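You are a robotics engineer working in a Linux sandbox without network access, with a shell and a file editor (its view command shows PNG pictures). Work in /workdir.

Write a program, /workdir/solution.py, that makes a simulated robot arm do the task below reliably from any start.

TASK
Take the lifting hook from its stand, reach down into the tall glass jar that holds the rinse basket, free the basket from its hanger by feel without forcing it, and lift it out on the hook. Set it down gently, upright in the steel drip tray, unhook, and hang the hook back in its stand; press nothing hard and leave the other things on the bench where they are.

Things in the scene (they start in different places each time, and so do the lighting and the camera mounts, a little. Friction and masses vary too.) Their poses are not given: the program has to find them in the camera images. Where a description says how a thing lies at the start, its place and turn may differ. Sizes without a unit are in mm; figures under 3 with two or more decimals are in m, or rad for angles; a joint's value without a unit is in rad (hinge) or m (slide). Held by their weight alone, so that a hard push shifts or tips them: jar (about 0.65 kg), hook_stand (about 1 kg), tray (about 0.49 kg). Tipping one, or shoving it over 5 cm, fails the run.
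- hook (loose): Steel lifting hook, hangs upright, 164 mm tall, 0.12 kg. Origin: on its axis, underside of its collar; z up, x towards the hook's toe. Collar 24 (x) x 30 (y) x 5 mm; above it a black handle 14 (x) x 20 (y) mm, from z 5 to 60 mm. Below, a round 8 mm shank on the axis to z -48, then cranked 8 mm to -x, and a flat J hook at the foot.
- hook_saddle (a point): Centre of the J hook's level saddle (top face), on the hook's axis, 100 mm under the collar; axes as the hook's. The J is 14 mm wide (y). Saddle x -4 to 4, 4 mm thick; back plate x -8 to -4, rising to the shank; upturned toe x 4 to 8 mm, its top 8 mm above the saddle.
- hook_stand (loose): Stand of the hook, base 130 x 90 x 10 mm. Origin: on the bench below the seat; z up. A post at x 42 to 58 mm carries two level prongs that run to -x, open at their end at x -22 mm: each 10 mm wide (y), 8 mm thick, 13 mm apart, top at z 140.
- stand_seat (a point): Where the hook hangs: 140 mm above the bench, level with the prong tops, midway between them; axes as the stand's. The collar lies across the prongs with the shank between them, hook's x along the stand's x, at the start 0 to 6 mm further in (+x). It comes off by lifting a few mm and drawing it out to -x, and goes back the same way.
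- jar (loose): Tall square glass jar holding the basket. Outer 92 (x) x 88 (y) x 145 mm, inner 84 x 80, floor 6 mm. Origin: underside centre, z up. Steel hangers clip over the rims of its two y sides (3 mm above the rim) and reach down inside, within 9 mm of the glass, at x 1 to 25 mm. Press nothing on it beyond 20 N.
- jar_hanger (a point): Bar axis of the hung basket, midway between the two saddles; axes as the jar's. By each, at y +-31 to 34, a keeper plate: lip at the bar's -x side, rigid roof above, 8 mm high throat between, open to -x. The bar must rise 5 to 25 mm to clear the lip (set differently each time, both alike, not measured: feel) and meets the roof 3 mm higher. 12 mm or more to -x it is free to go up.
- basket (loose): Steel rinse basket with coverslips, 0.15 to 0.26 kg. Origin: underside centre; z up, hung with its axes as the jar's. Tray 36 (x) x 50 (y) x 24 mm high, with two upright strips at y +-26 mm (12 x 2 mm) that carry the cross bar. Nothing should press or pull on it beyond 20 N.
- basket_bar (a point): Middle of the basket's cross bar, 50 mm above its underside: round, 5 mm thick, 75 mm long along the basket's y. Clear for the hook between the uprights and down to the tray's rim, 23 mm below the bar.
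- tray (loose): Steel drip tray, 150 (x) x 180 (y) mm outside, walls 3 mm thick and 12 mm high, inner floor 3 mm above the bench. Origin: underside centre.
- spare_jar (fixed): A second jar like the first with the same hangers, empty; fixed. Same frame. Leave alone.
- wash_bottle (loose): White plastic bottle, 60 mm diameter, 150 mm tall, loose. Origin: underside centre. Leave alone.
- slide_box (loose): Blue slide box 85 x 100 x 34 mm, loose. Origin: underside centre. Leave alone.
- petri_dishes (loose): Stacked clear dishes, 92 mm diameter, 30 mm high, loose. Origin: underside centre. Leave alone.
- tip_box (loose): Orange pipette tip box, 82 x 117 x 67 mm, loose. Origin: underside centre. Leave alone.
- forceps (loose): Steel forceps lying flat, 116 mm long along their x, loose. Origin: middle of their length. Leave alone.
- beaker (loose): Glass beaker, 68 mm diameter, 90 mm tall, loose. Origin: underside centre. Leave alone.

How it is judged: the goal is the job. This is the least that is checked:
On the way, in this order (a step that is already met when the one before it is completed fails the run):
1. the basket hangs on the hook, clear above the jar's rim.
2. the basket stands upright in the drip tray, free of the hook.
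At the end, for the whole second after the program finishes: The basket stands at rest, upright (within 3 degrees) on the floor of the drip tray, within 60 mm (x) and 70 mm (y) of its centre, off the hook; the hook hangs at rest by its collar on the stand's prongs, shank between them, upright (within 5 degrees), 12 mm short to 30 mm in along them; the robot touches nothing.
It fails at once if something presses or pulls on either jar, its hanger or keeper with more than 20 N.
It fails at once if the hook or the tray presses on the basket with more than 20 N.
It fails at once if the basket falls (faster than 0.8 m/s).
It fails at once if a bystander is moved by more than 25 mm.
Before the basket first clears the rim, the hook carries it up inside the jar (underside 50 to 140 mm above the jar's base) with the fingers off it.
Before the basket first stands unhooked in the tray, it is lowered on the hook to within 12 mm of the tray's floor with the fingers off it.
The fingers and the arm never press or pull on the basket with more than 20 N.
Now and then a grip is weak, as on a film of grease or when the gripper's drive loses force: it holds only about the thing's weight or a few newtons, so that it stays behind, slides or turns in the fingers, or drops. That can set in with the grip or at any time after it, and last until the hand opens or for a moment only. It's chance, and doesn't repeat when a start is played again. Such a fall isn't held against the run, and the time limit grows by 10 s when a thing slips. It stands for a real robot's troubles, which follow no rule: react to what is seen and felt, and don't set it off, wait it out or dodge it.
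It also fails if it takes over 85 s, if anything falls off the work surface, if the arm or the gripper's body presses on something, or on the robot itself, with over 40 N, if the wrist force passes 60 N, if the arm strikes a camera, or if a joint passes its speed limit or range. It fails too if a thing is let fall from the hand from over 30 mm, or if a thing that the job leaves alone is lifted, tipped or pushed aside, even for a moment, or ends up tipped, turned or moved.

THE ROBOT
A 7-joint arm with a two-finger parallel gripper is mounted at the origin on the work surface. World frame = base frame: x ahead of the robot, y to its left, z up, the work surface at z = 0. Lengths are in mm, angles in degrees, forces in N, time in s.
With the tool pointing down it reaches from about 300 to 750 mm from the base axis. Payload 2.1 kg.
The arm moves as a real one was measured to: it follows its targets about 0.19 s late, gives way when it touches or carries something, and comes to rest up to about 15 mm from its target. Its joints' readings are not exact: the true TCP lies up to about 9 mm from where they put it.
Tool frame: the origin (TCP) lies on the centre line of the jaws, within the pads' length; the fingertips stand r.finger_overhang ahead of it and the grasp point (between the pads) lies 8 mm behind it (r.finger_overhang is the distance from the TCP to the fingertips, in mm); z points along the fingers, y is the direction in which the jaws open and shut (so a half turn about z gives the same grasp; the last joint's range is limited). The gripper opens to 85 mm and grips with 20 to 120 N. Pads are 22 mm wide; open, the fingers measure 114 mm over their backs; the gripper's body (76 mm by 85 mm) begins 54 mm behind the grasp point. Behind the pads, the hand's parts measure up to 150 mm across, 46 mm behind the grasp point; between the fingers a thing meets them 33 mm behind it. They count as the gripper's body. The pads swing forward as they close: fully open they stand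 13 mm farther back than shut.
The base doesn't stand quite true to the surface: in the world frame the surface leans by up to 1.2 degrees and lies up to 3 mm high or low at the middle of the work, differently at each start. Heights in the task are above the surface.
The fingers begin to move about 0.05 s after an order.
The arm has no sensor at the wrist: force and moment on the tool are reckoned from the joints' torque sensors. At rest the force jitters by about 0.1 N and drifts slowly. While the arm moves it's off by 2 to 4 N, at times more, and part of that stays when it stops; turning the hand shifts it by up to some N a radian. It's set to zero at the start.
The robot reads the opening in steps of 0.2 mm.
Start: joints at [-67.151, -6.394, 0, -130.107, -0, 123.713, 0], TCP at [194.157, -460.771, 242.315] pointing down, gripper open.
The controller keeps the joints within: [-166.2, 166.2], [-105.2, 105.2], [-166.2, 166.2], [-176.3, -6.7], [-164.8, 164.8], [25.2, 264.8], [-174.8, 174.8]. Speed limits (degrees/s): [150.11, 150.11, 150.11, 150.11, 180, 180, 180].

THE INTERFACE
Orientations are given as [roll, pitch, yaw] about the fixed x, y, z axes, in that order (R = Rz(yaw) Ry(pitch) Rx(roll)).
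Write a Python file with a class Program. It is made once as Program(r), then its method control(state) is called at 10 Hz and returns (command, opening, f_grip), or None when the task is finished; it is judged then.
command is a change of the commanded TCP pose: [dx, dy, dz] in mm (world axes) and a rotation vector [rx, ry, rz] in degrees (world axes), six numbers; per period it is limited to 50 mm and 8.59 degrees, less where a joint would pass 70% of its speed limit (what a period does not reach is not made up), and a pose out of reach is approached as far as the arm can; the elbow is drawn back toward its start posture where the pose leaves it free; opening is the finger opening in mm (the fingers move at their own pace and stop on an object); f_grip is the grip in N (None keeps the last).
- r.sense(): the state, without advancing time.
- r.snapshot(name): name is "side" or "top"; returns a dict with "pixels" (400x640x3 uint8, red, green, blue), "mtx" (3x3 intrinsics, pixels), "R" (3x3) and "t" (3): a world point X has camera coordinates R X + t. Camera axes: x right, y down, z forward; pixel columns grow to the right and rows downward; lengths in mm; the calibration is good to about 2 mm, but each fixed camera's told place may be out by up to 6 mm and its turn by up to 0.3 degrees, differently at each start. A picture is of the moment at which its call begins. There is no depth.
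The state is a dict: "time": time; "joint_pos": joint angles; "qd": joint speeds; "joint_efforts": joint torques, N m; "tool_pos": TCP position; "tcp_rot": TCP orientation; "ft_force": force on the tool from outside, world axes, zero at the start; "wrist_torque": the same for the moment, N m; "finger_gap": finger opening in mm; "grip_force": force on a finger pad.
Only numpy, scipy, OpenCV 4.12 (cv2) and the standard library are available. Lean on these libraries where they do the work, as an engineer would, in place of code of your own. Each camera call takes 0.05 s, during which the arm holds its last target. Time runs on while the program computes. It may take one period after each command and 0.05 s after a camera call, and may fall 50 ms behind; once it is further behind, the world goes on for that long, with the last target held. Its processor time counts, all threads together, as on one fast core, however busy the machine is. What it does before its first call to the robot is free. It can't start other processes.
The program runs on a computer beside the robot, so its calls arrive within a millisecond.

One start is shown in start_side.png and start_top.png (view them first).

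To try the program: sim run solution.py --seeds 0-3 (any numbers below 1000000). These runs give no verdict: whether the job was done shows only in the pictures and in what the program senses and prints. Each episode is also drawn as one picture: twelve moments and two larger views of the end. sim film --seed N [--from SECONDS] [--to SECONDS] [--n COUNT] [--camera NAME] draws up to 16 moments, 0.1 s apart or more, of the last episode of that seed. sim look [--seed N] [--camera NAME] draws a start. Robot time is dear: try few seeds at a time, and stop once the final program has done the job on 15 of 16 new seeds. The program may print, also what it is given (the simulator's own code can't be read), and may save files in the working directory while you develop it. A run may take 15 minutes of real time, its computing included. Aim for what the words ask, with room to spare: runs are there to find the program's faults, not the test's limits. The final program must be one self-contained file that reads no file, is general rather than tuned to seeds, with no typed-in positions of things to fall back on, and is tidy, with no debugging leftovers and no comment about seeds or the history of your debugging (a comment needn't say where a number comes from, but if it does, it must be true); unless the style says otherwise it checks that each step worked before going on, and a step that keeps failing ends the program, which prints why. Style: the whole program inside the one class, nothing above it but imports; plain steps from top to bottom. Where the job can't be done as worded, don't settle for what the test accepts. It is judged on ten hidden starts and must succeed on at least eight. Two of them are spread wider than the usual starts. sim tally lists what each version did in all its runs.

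View /workdir/start_side.png

View /workdir/start_top.png

```bash
cd /workdir; ls -la; sim --help; sim run --help; sim look --help; sim film --help; nproc; python3 -c "import cv2,scipy,numpy;print(cv2.__version__,scipy.__version__,numpy.__version__)"; pip list 2>/dev/null
```

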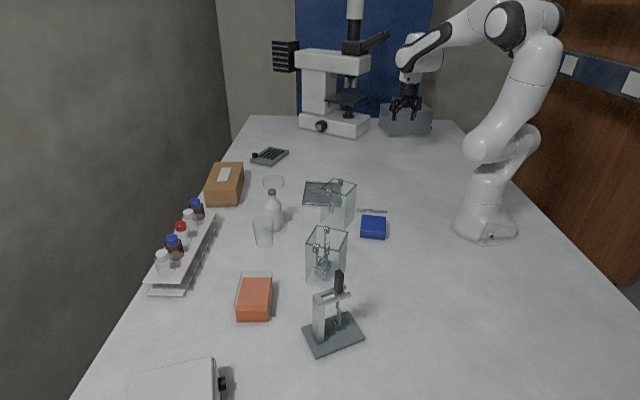

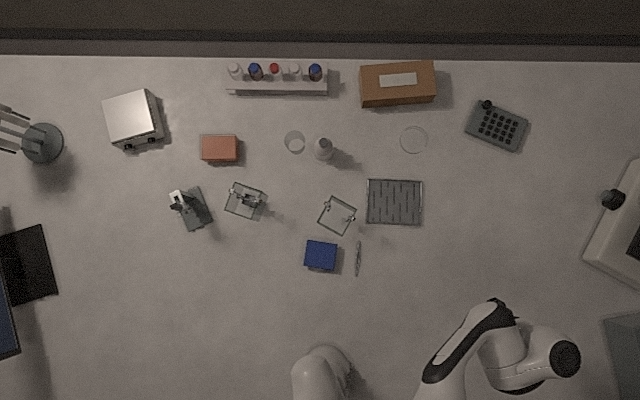

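```text
total 696
drwxr-xr-x  3 agent agent   4096 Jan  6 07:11 .
drwxr-xr-x 23 root  root    4096 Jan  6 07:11 ..
drwxr-xr-x  2 agent agent   4096 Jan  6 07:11 pics
-rw-r--r--  1 agent agent 322371 Jan  1  1970 start_side.png
-rw-r--r--  1 agent agent 374878 Jan  1  1970 start_top.png
usage: sim [-h] {run,look,film,tally} ...

positional arguments:
  {run,look,film,tally}

options:
  -h, --help            show this help message and exit
usage: sim run [-h] [--seeds SEEDS] [--film] program

positional arguments:
  program

options:
  -h, --help     show this help message and exit
  --seeds SEEDS
  --film
usage: sim look [-h] [--seed SEED] [--camera CAMERA]

options:
  -h, --help       show this help message and exit
  --seed SEED
  --camera CAMERA
usage: sim film [-h] [--seed SEED] [--from START] [--to STOP] [--n N]
                [--camera CAMERA]

options:
  -h, --help       show this help message and exit
  --seed SEED
  --from START
  --to STOP
  --n N
  --camera CAMERA
4
4.12.0 1.16.1 2.3.5
```

```bash
cd /workdir; mkdir -p data; cat > grab.py <<'E'
import numpy as np, pickle, time, os, glob
class Program:
    def __init__(s,r):
        s.r=r
        st=r.sense()
        d={'state':st,'side':[r.snapshot('side') for _ in range(4)],'top':[r.snapshot('top') for _ in range(4)]}
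        print(st, r.finger_overhang, [a for a in dir(r) if not a.startswith('_')])
        for n in('side','top'): print({k:v for k,v in d[n][0].items() if k!='pixels'})
        pickle.dump(d,open('data/g_%d.pkl'%(time.time()*1000),'wb'))
    def control(s,st): return None
E
time sim run grab.py --seeds 0-1; ls data pics; time sim look --seed 2; sim look --seed 2 --camera foo
```

```text
seed 0: ran (1.7 s)
  peaks (forces smoothed over 0.04 s; joint_speed as a share of its limit): {'wrist_N': 0.06, 'joint_speed': 0.0}
  printed:
    {'time': 0.0, 'joint_pos': array([-6.71509092e+01, -6.26679024e+00,  4.87505455e-04, -1.30123485e+02,
            1.55747025e-05,  1.23722011e+02,  4.79583635e-04]), 'qd': array([-0.20138972, -0.07675587, -0.17286836, -0.01315971,  0.09366275,
            0.29727091,  0.0234072 ]), 'joint_efforts': array([ -0.15253026, -26.7192774 ,  -0.22677037,  23.2382883 ,
             0.66520437,   2.4859285 ,   0.07882178]), 'tool_pos': array([ 194.05097546, -460.51332056,  241.08875533]), 'tcp_rot': array([ 1.79999959e+02,  1.34683035e-01, -6.71509129e+01]), 'ft_force': array([0., 0., 0.]), 'wrist_torque': array([-0.00224233, -0.00145042, -0.00337282]), 'grip_force': 0.0, 'finger_gap': 85.491} 11.0 ['PlanningError', 'finger_overhang', 'sense', 'snapshot']
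    {'mtx': array([[341.52923114,   0.        , 320.55825869],
           [  0.        , 341.52923114, 197.18666387],
           [  0.        ,   0.        ,   1.        ]]), 'R': array([[-0.99971157, -0.01573158,  0.01814628],
           [-0.0236991 ,  0.52386494, -0.85147159],
           [ 0.00388879, -0.85165606, -0.52408667]]), 't': array([ 545.49851534,  107.38059259, 1190.3078276 ])}
    {'mtx': array([[425.8048486 ,   0.        , 324.05225758],
           [  0.        , 425.8048486 , 199.27353892],
           [  0.        ,   0.        ,   1.        ]]), 'R': array([[-0.00733567, -0.99992702, -0.00959875],
           [-0.99225266,  0.00846919, -0.12394731],
           [ 0.12401956,  0.00861515, -0.99224237]]), 't': array([  -5.71642728,  555.11511252, 1335.21083598])}
seed 1: ran (1.7 s)
  peaks (forces smoothed over 0.04 s; joint_speed as a share of its limit): {'wrist_N': 0.04, 'joint_speed': 0.0}
  printed:
    {'time': 0.0, 'joint_pos': array([-6.71505945e+01, -6.26733676e+00,  6.46957093e-05, -1.30123985e+02,
            7.87311288e-05,  1.23722794e+02, -1.23018248e-04]), 'qd': array([-0.16974471, -0.01932787,  0.20263533,  0.155039  ,  0.11846277,
            0.14882854,  0.07594843]), 'joint_efforts': array([  0.38379954, -26.79169547,   0.38250923,  23.2570385 ,
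             0.71710921,   2.49496634,   0.07770995]), 'tool_pos': array([ 194.05073818, -460.51444113,  241.09077091]), 'tcp_rot': array([-1.79999941e+02,  1.33853340e-01, -6.71504509e+01]), 'ft_force': array([0., 0., 0.]), 'wrist_torque': array([ 0.00332833, -0.00761508,  0.002253  ]), 'grip_force': 0.0, 'finger_gap': 85.491} 11.0 ['PlanningError', 'finger_overhang', 'sense', 'snapshot']
    {'mtx': array([[341.52923114,   0.        , 320.55825869],
           [  0.        , 341.52923114, 197.18666387],
           [  0.        ,   0.        ,   1.        ]]), 'R': array([[-0.99994028,  0.01072507, -0.00209796],
           [ 0.00737608,  0.52070549, -0.8537045 ],
           [-0.00806363, -0.853669  , -0.52075351]]), 't': array([ 545.11003318,   82.76664015, 1215.81050805])}
    {'mtx': array([[425.8048486 ,   0.        , 324.05225758],
           [  0.        , 425.8048486 , 199.27353892],
           [  0.        ,   0.        ,   1.        ]]), 'R': array([[-2.00776810e-02, -9.99795412e-01, -2.45381892e-03],
           [-9.93065631e-01,  2.02267654e-02, -1.15808163e-01],
           [ 1.15834103e-01,  1.11643881e-04, -9.93268568e-01]]), 't': array([  17.02853694,  551.60857383, 1359.85095905])}
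2 run
data:
g_1799219513977.pkl
g_1799219514157.pkl

pics:
picture: /workdir/pics/look_1.png

real	0m6.220s
user	0m0.019s
sys	0m0.012s

real	0m3.099s
user	0m0.025s
sys	0m0.009s
refused: cameras: side, top
```

```bash
cd /workdir; rm data/*; sed -i '/print/d' grab.py; time sim run grab.py --seeds 0-23 | tail -3; ls pics data; cat > v.py <<'E'
import pickle,glob,cv2,numpy as np
fs=sorted(glob.glob('data/g_*.pkl'))
for cam,box in(('top',(120,90,520,320)),('side',(160,150,460,400))):
  for k in range(2):
    ims=[]
    for f in fs[k*12:k*12+12]:
        d=pickle.load(open(f,'rb'))
        im=np.mean([s['pixels'] for s in d[cam]],0).astype(np.uint8)[box[1]:box[3],box[0]:box[2],::-1]
        ims.append(cv2.resize(im,None,fx=1.5,fy=1.5,interpolation=cv2.INTER_CUBIC))
    n=3 if cam=='top' else 4
    cv2.imwrite(f'm_{cam}{k}.png',np.vstack([np.hstack(ims[i:i+n]) for i in range(0,12,n)]))
E
python3 v.py
```

View /workdir/m_top0.png

View /workdir/m_side0.png

```text
seed 23: ran (1.7 s)
  peaks (forces smoothed over 0.04 s; joint_speed as a share of its limit): {'wrist_N': 0.05, 'joint_speed': 0.0}
24 run
data:
g_1799219528324.pkl
g_1799219528649.pkl
g_1799219531727.pkl
g_1799219533733.pkl
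g_1799219536682.pkl
g_1799219537399.pkl
g_1799219540650.pkl
g_1799219542354.pkl
g_1799219545037.pkl
g_1799219545329.pkl
g_1799219549284.pkl
g_1799219550774.pkl
g_1799219553114.pkl
g_1799219553997.pkl
g_1799219558393.pkl
g_1799219558800.pkl
g_1799219561792.pkl
g_1799219562794.pkl
g_1799219566422.pkl
g_1799219566828.pkl
g_1799219569971.pkl
g_1799219570218.pkl
g_1799219572432.pkl
g_1799219572841.pkl

pics:
look_1.png

real	0m47.508s
user	0m0.033s
sys	0m0.008s
```

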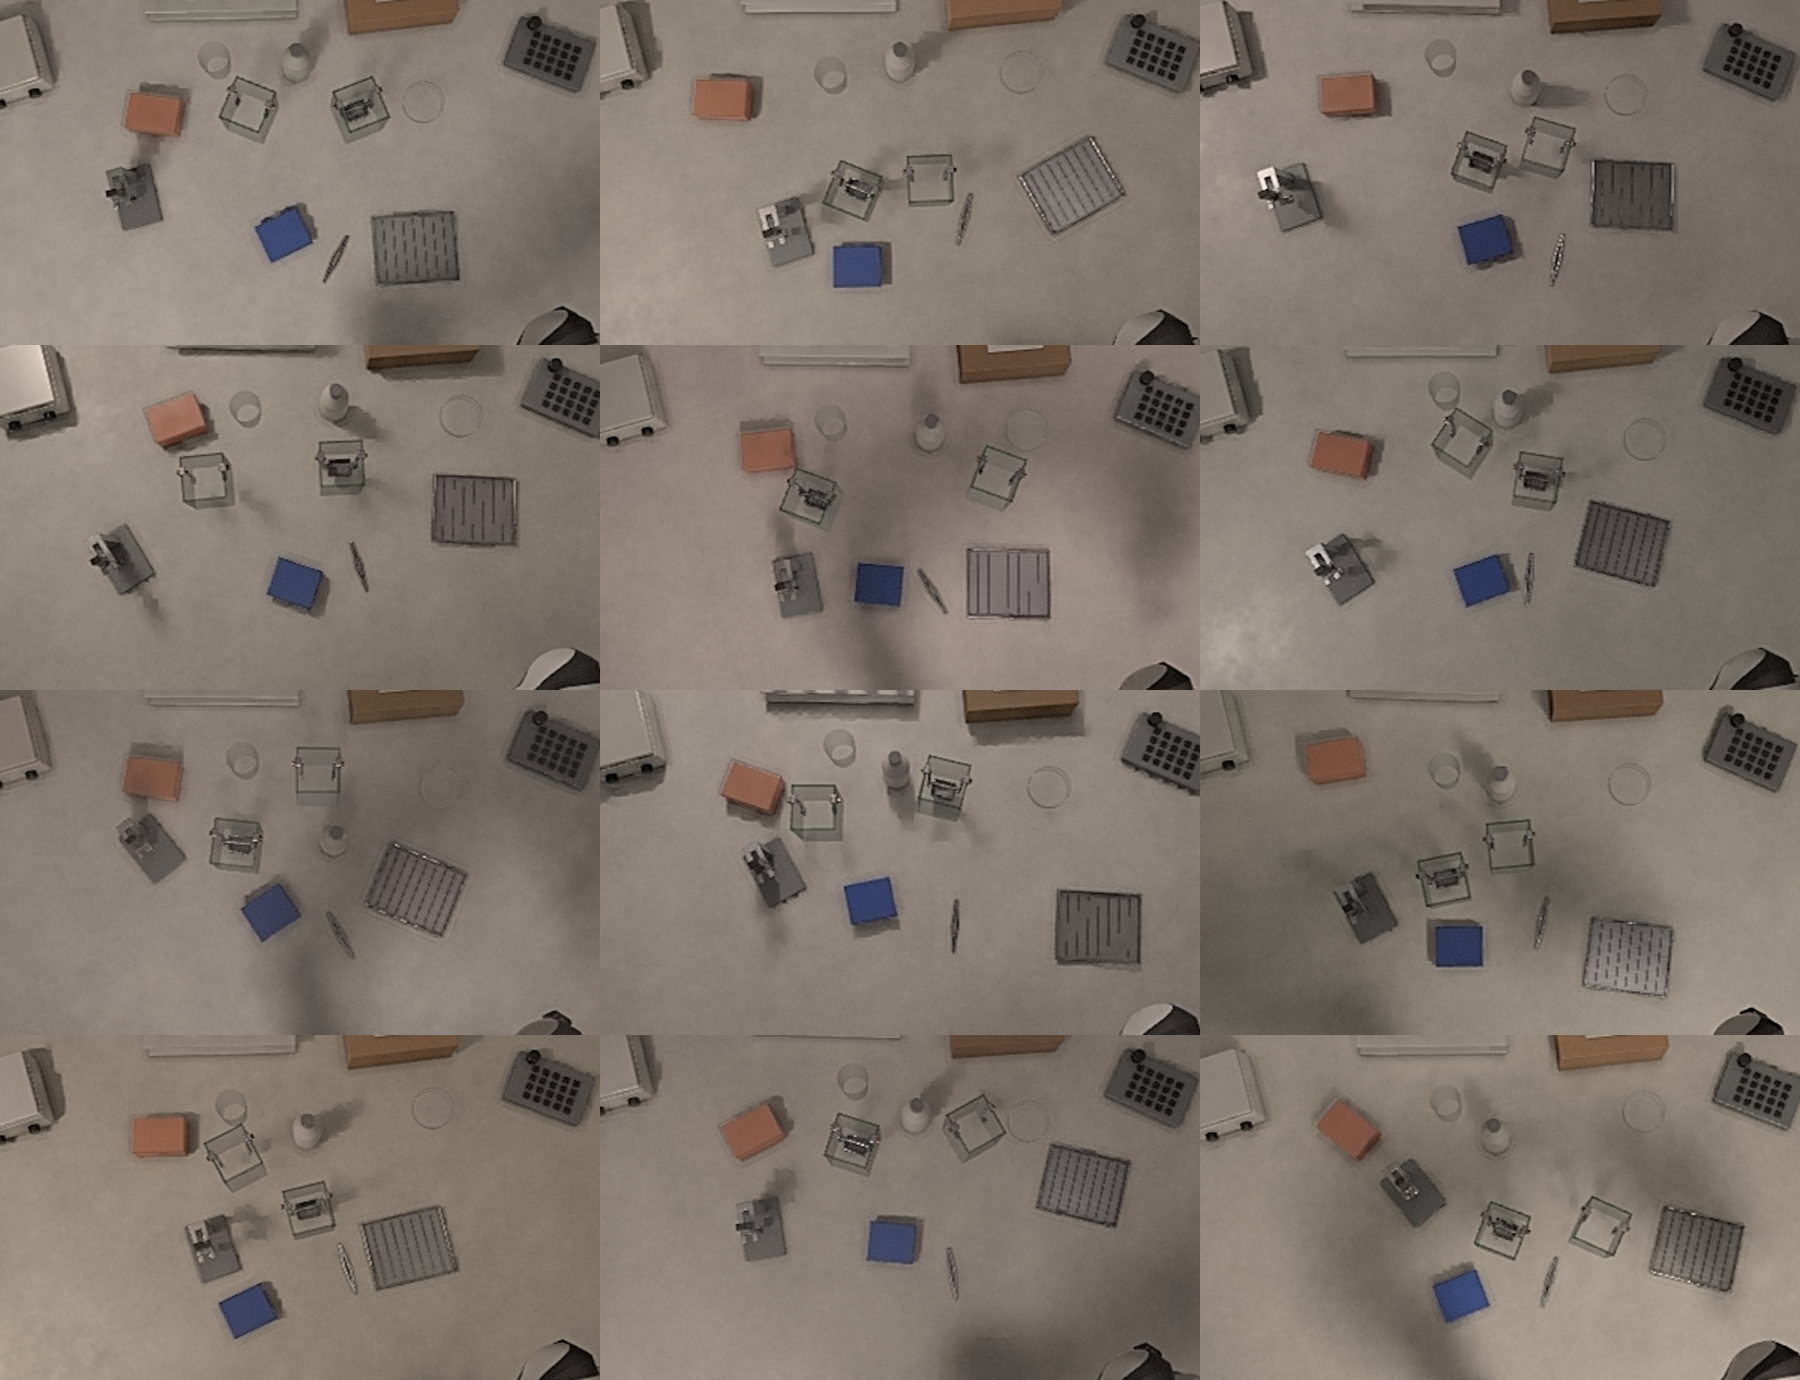

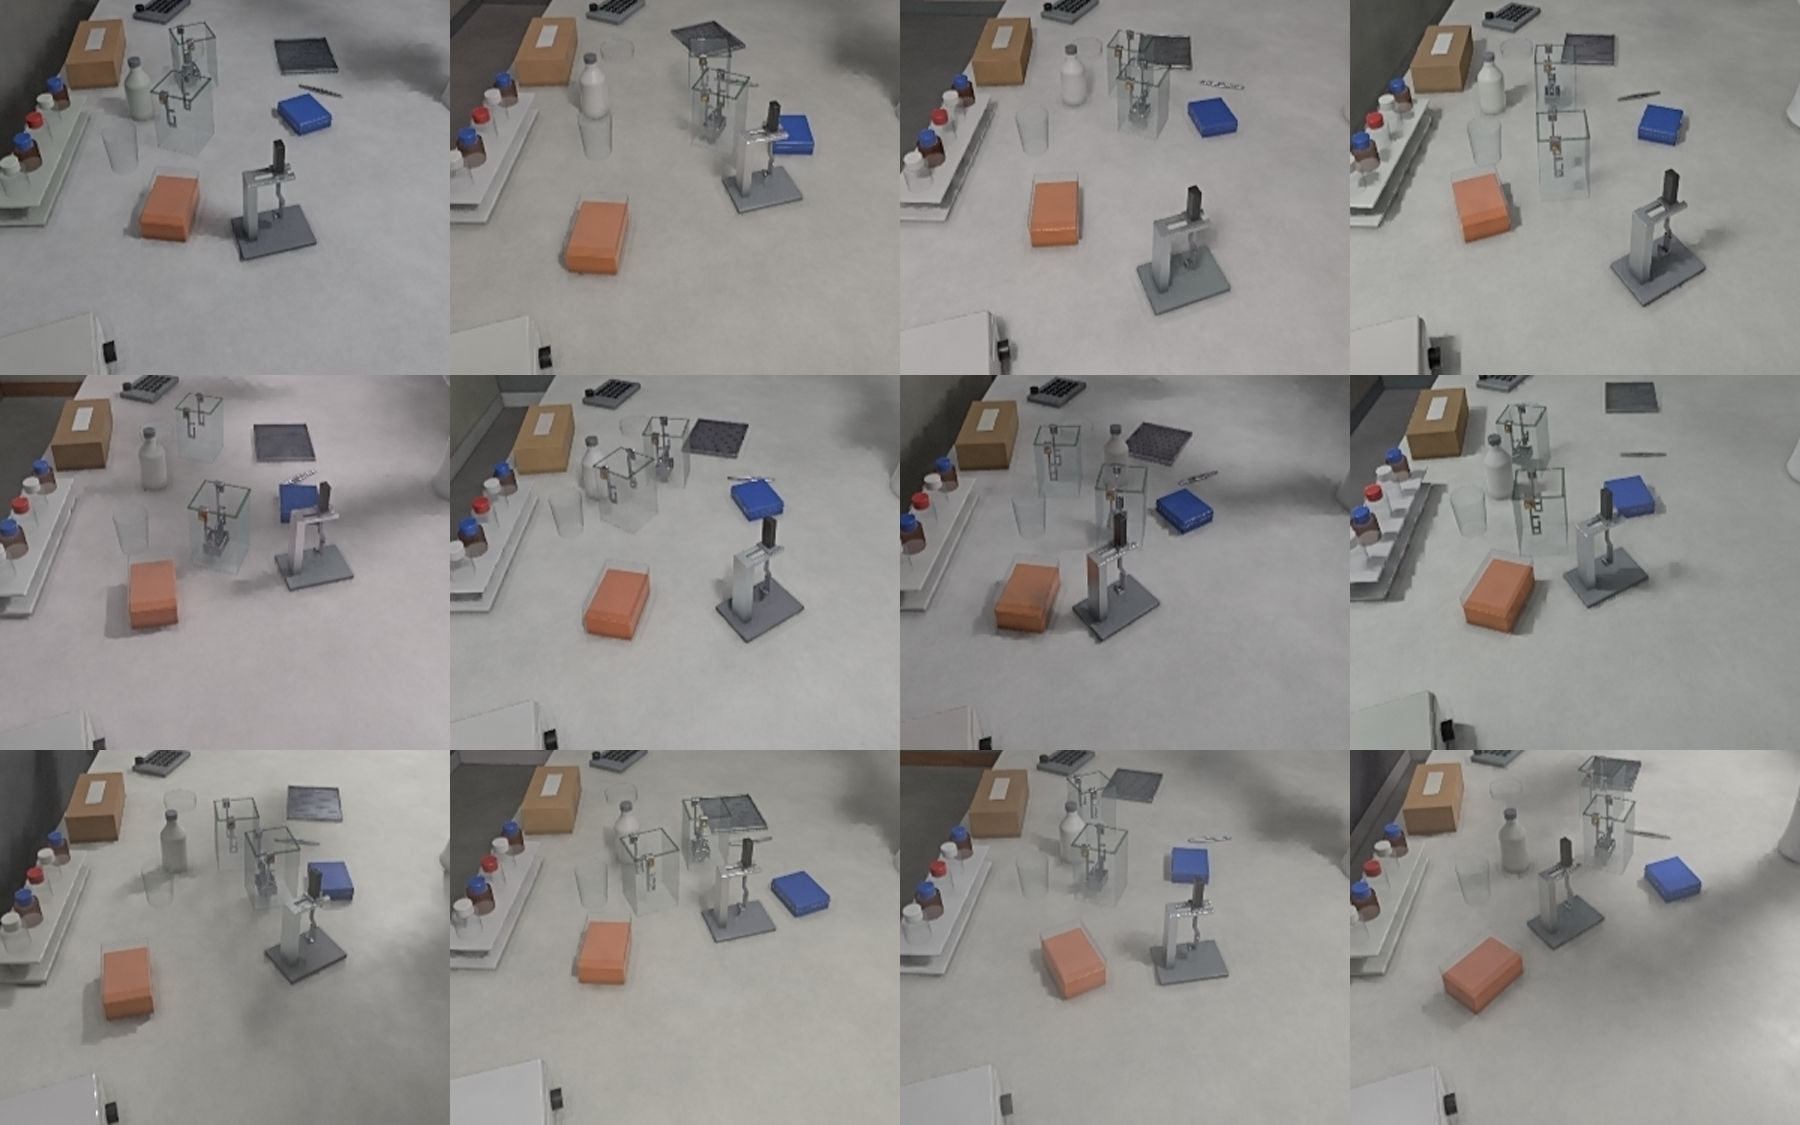

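```bash
cd /workdir; cat > v2.py <<'E'
import pickle,glob,cv2,numpy as np
fs=sorted(glob.glob('data/g_*.pkl'))
d=pickle.load(open(fs[3],'rb'))
for cam,box in(('top',(160,140,480,310)),('side',(250,160,410,370))):
    im=np.mean([s['pixels'] for s in d[cam]],0).astype(np.uint8)[box[1]:box[3],box[0]:box[2],::-1]
    cv2.imwrite(f'z_{cam}.png',cv2.resize(im,None,fx=6,fy=6,interpolation=cv2.INTER_CUBIC))
    a=np.array([s['pixels'] for s in d[cam]],float); print(a.std(0,ddof=1).mean())
    s=d[cam][0]; print(-s['R'].T@s['t'])
E
python3 v2.py
```

View /workdir/z_top.png

View /workdir/z_side.png

View /workdir/m_top1.png

View /workdir/pics/look_1.png

```text
2.923218619318287
[ 363.54828947   -3.8272462  1412.76714761]
1.507401357663554
[508.78601696 993.71411866 695.52952319]
```

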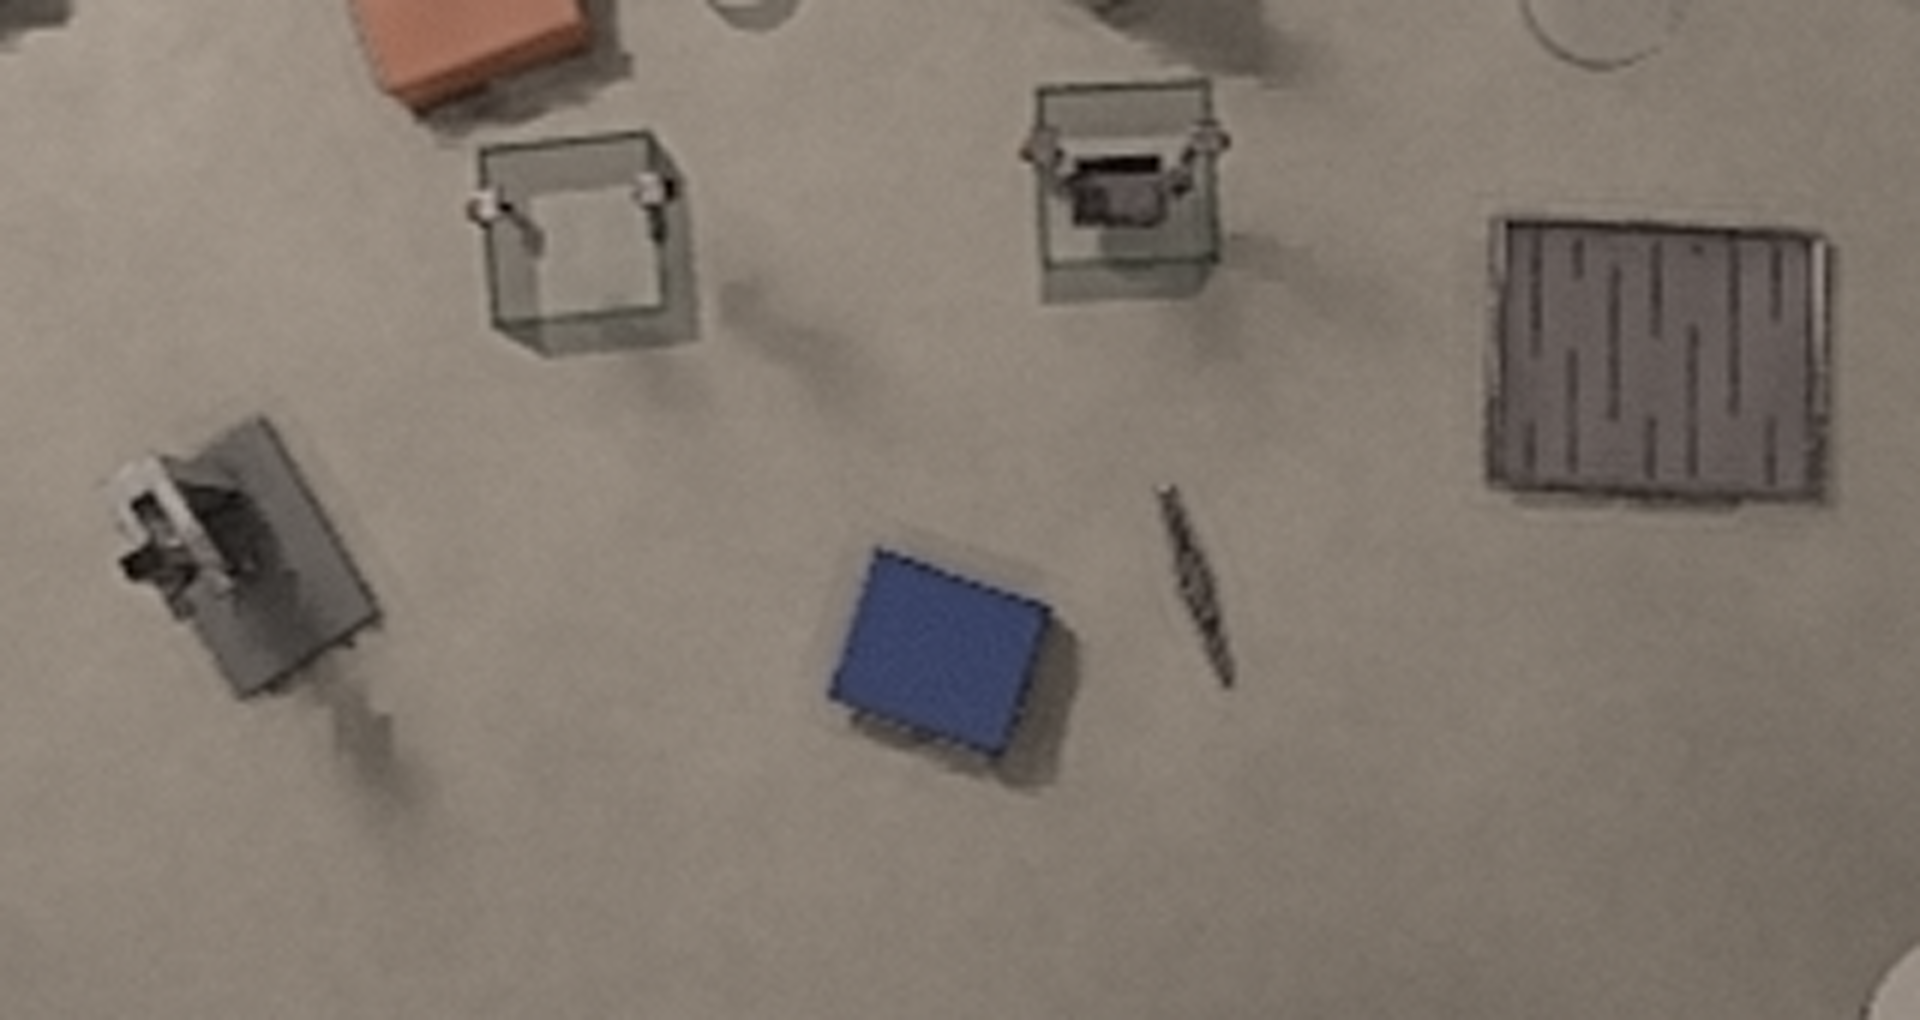

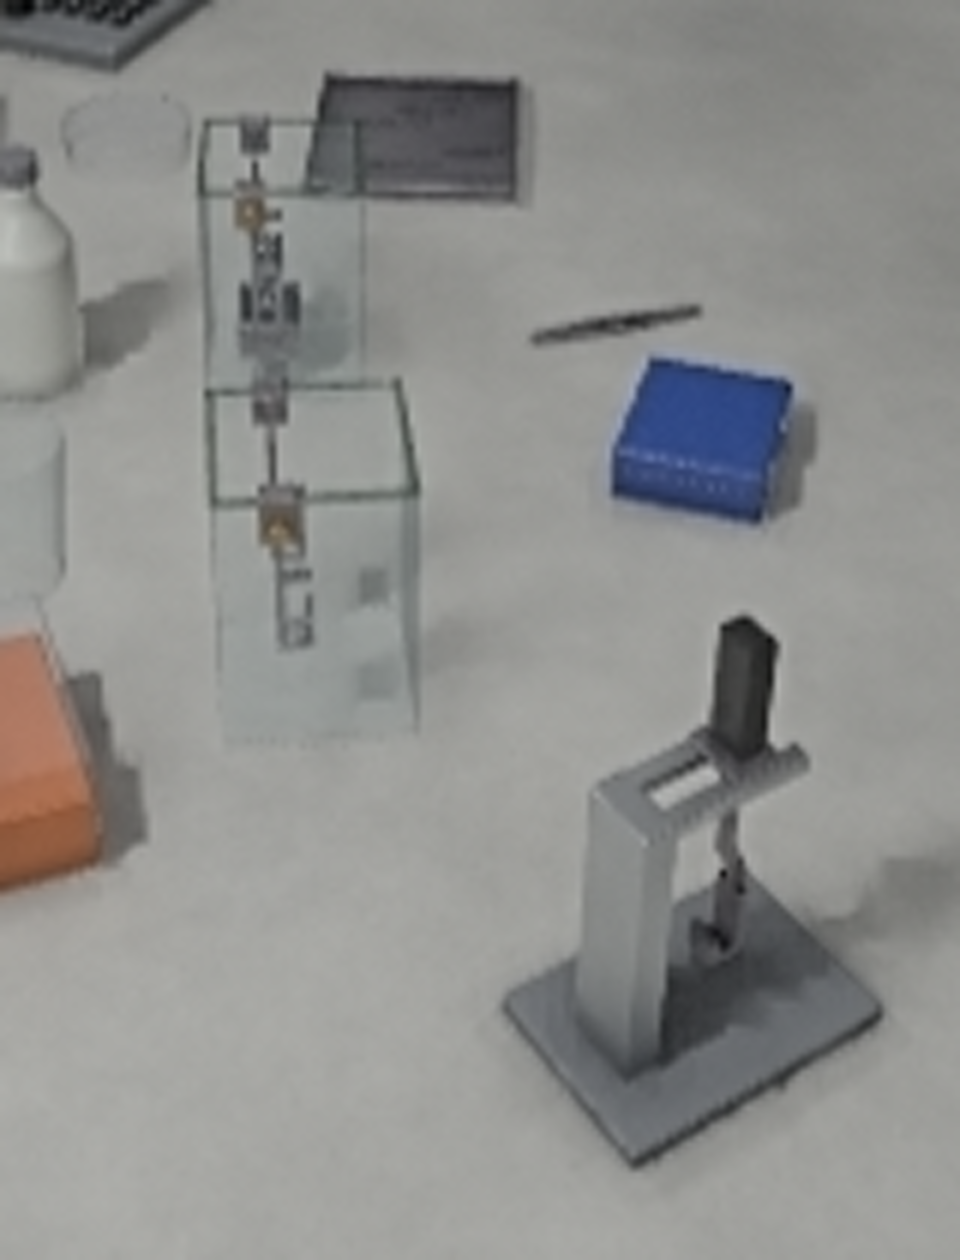

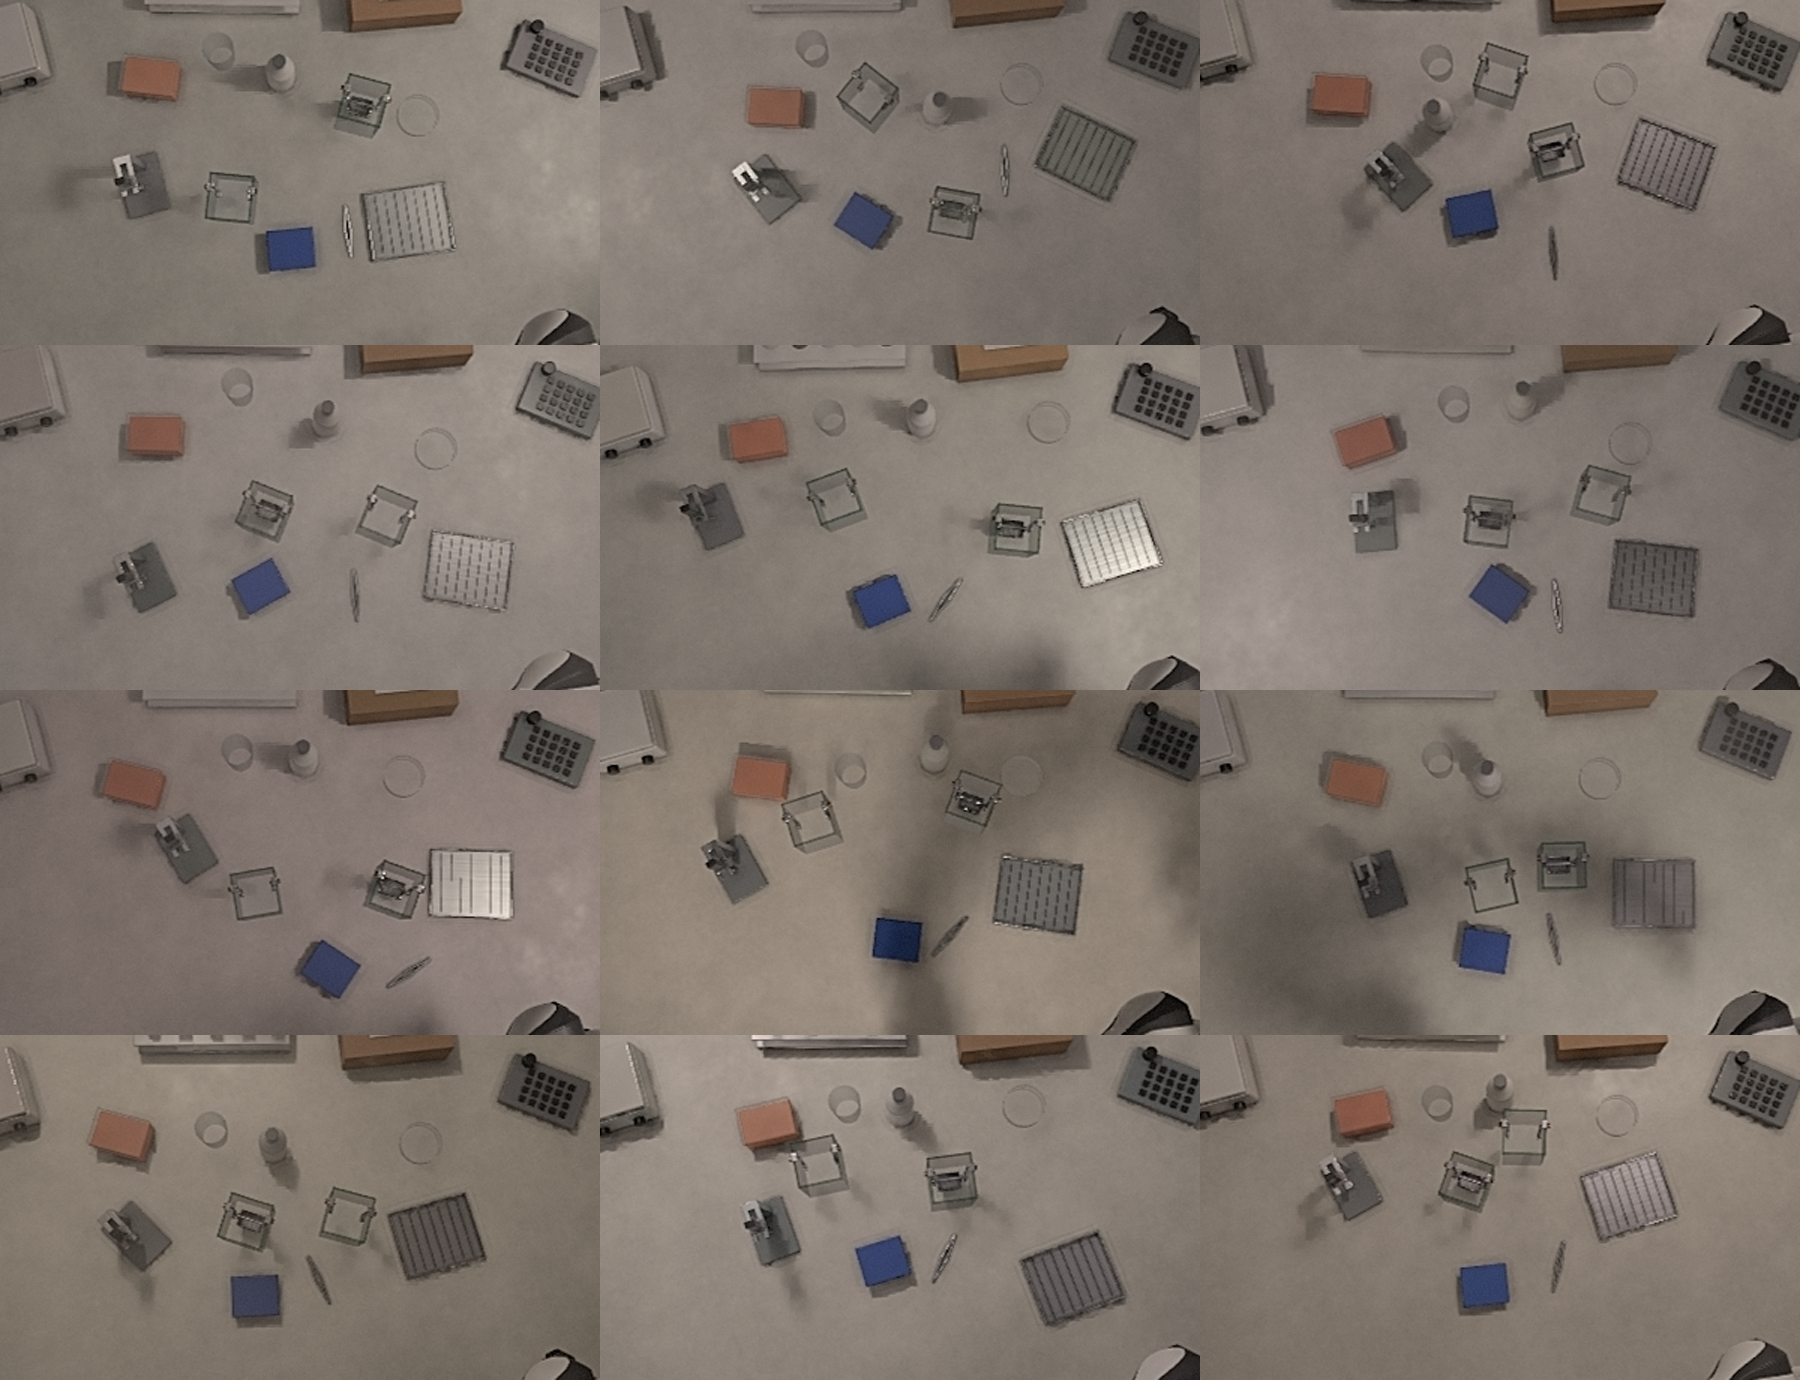

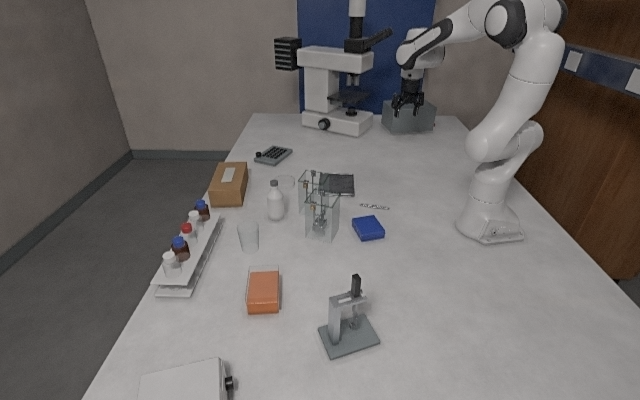

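```bash
cd /workdir; cat > dyn.py <<'E'
import numpy as np, pickle, time
from scipy.spatial.transform import Rotation as Ro
class Program:
    def __init__(s,r):
        s.r=r; s.log=[]; st=r.sense(); s.c=st['tool_pos'].copy(); s.R=Ro.from_euler('xyz',st['tcp_rot'],degrees=True); s.g=s.run(); s.op=85; s.pics=[]
    def go(s,p,R,T,smooth=True):
        n=int(T*10); p0=s.c.copy(); rv=(R*s.R.inv()).as_rotvec(degrees=True); a0=0
        for i in range(1,n+1):
            a=i/n
            if smooth: a=a*a*(3-2*a)
            d=(np.array(p)-p0)*(a-a0); s.c=s.c+d; s.R=Ro.from_rotvec(rv*(a-a0),degrees=True)*s.R
            yield np.r_[d,rv*(a-a0)]; a0=a
    def pic(s): s.pics.append((s.r.sense(),s.r.snapshot('side'),s.r.snapshot('top')))
    def run(s):
        R=Ro.from_euler('xyz',[180,0,-90],degrees=True)
        s.pic()
        yield from s.go([480,-100,380],R,2.5)
        yield from s.go([480,300,330],R,2.5)
        yield from s.go(s.c,R,1.5); s.pic()
        s.op=0
        yield from s.go([520,0,330],R,2)
        yield from s.go(s.c,R,1.5); s.pic()
        for ax in (2,0,1):
          for v in (5,15):
            for sg in (-1,1):
                p=s.c.copy(); p[ax]+=sg*30
                yield from s.go(p,R,30/v,False)
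                yield from s.go(s.c,R,1)
        pickle.dump((s.log,s.pics),open('data/d_%d.pkl'%(time.time()*1000),'wb'))
    def control(s,st):
        s.log.append((st,s.c.copy()))
        c=next(s.g,None)
        return None if c is None else (c,s.op,60)
E
sim run dyn.py --seeds 0-1; python3 -c "import matplotlib; print(matplotlib.__version__)"
```

```text
seed 0: ran (71.6 s)
  peaks (forces smoothed over 0.04 s; joint_speed as a share of its limit): {'wrist_N': 0.78, 'joint_speed': 0.24}
seed 1: ran (71.6 s)
  peaks (forces smoothed over 0.04 s; joint_speed as a share of its limit): {'wrist_N': 0.8, 'joint_speed': 0.24}
seed 0 drawn, picture: /workdir/pics/film_28_0.png
seed 1 drawn, picture: /workdir/pics/film_28_1.png
2 run
Traceback (most recent call last):
  File "<string>", line 1, in <module>
    import matplotlib; print(matplotlib.__version__)
    ^^^^^^^^^^^^^^^^^
ModuleNotFoundError: No module named 'matplotlib'
```

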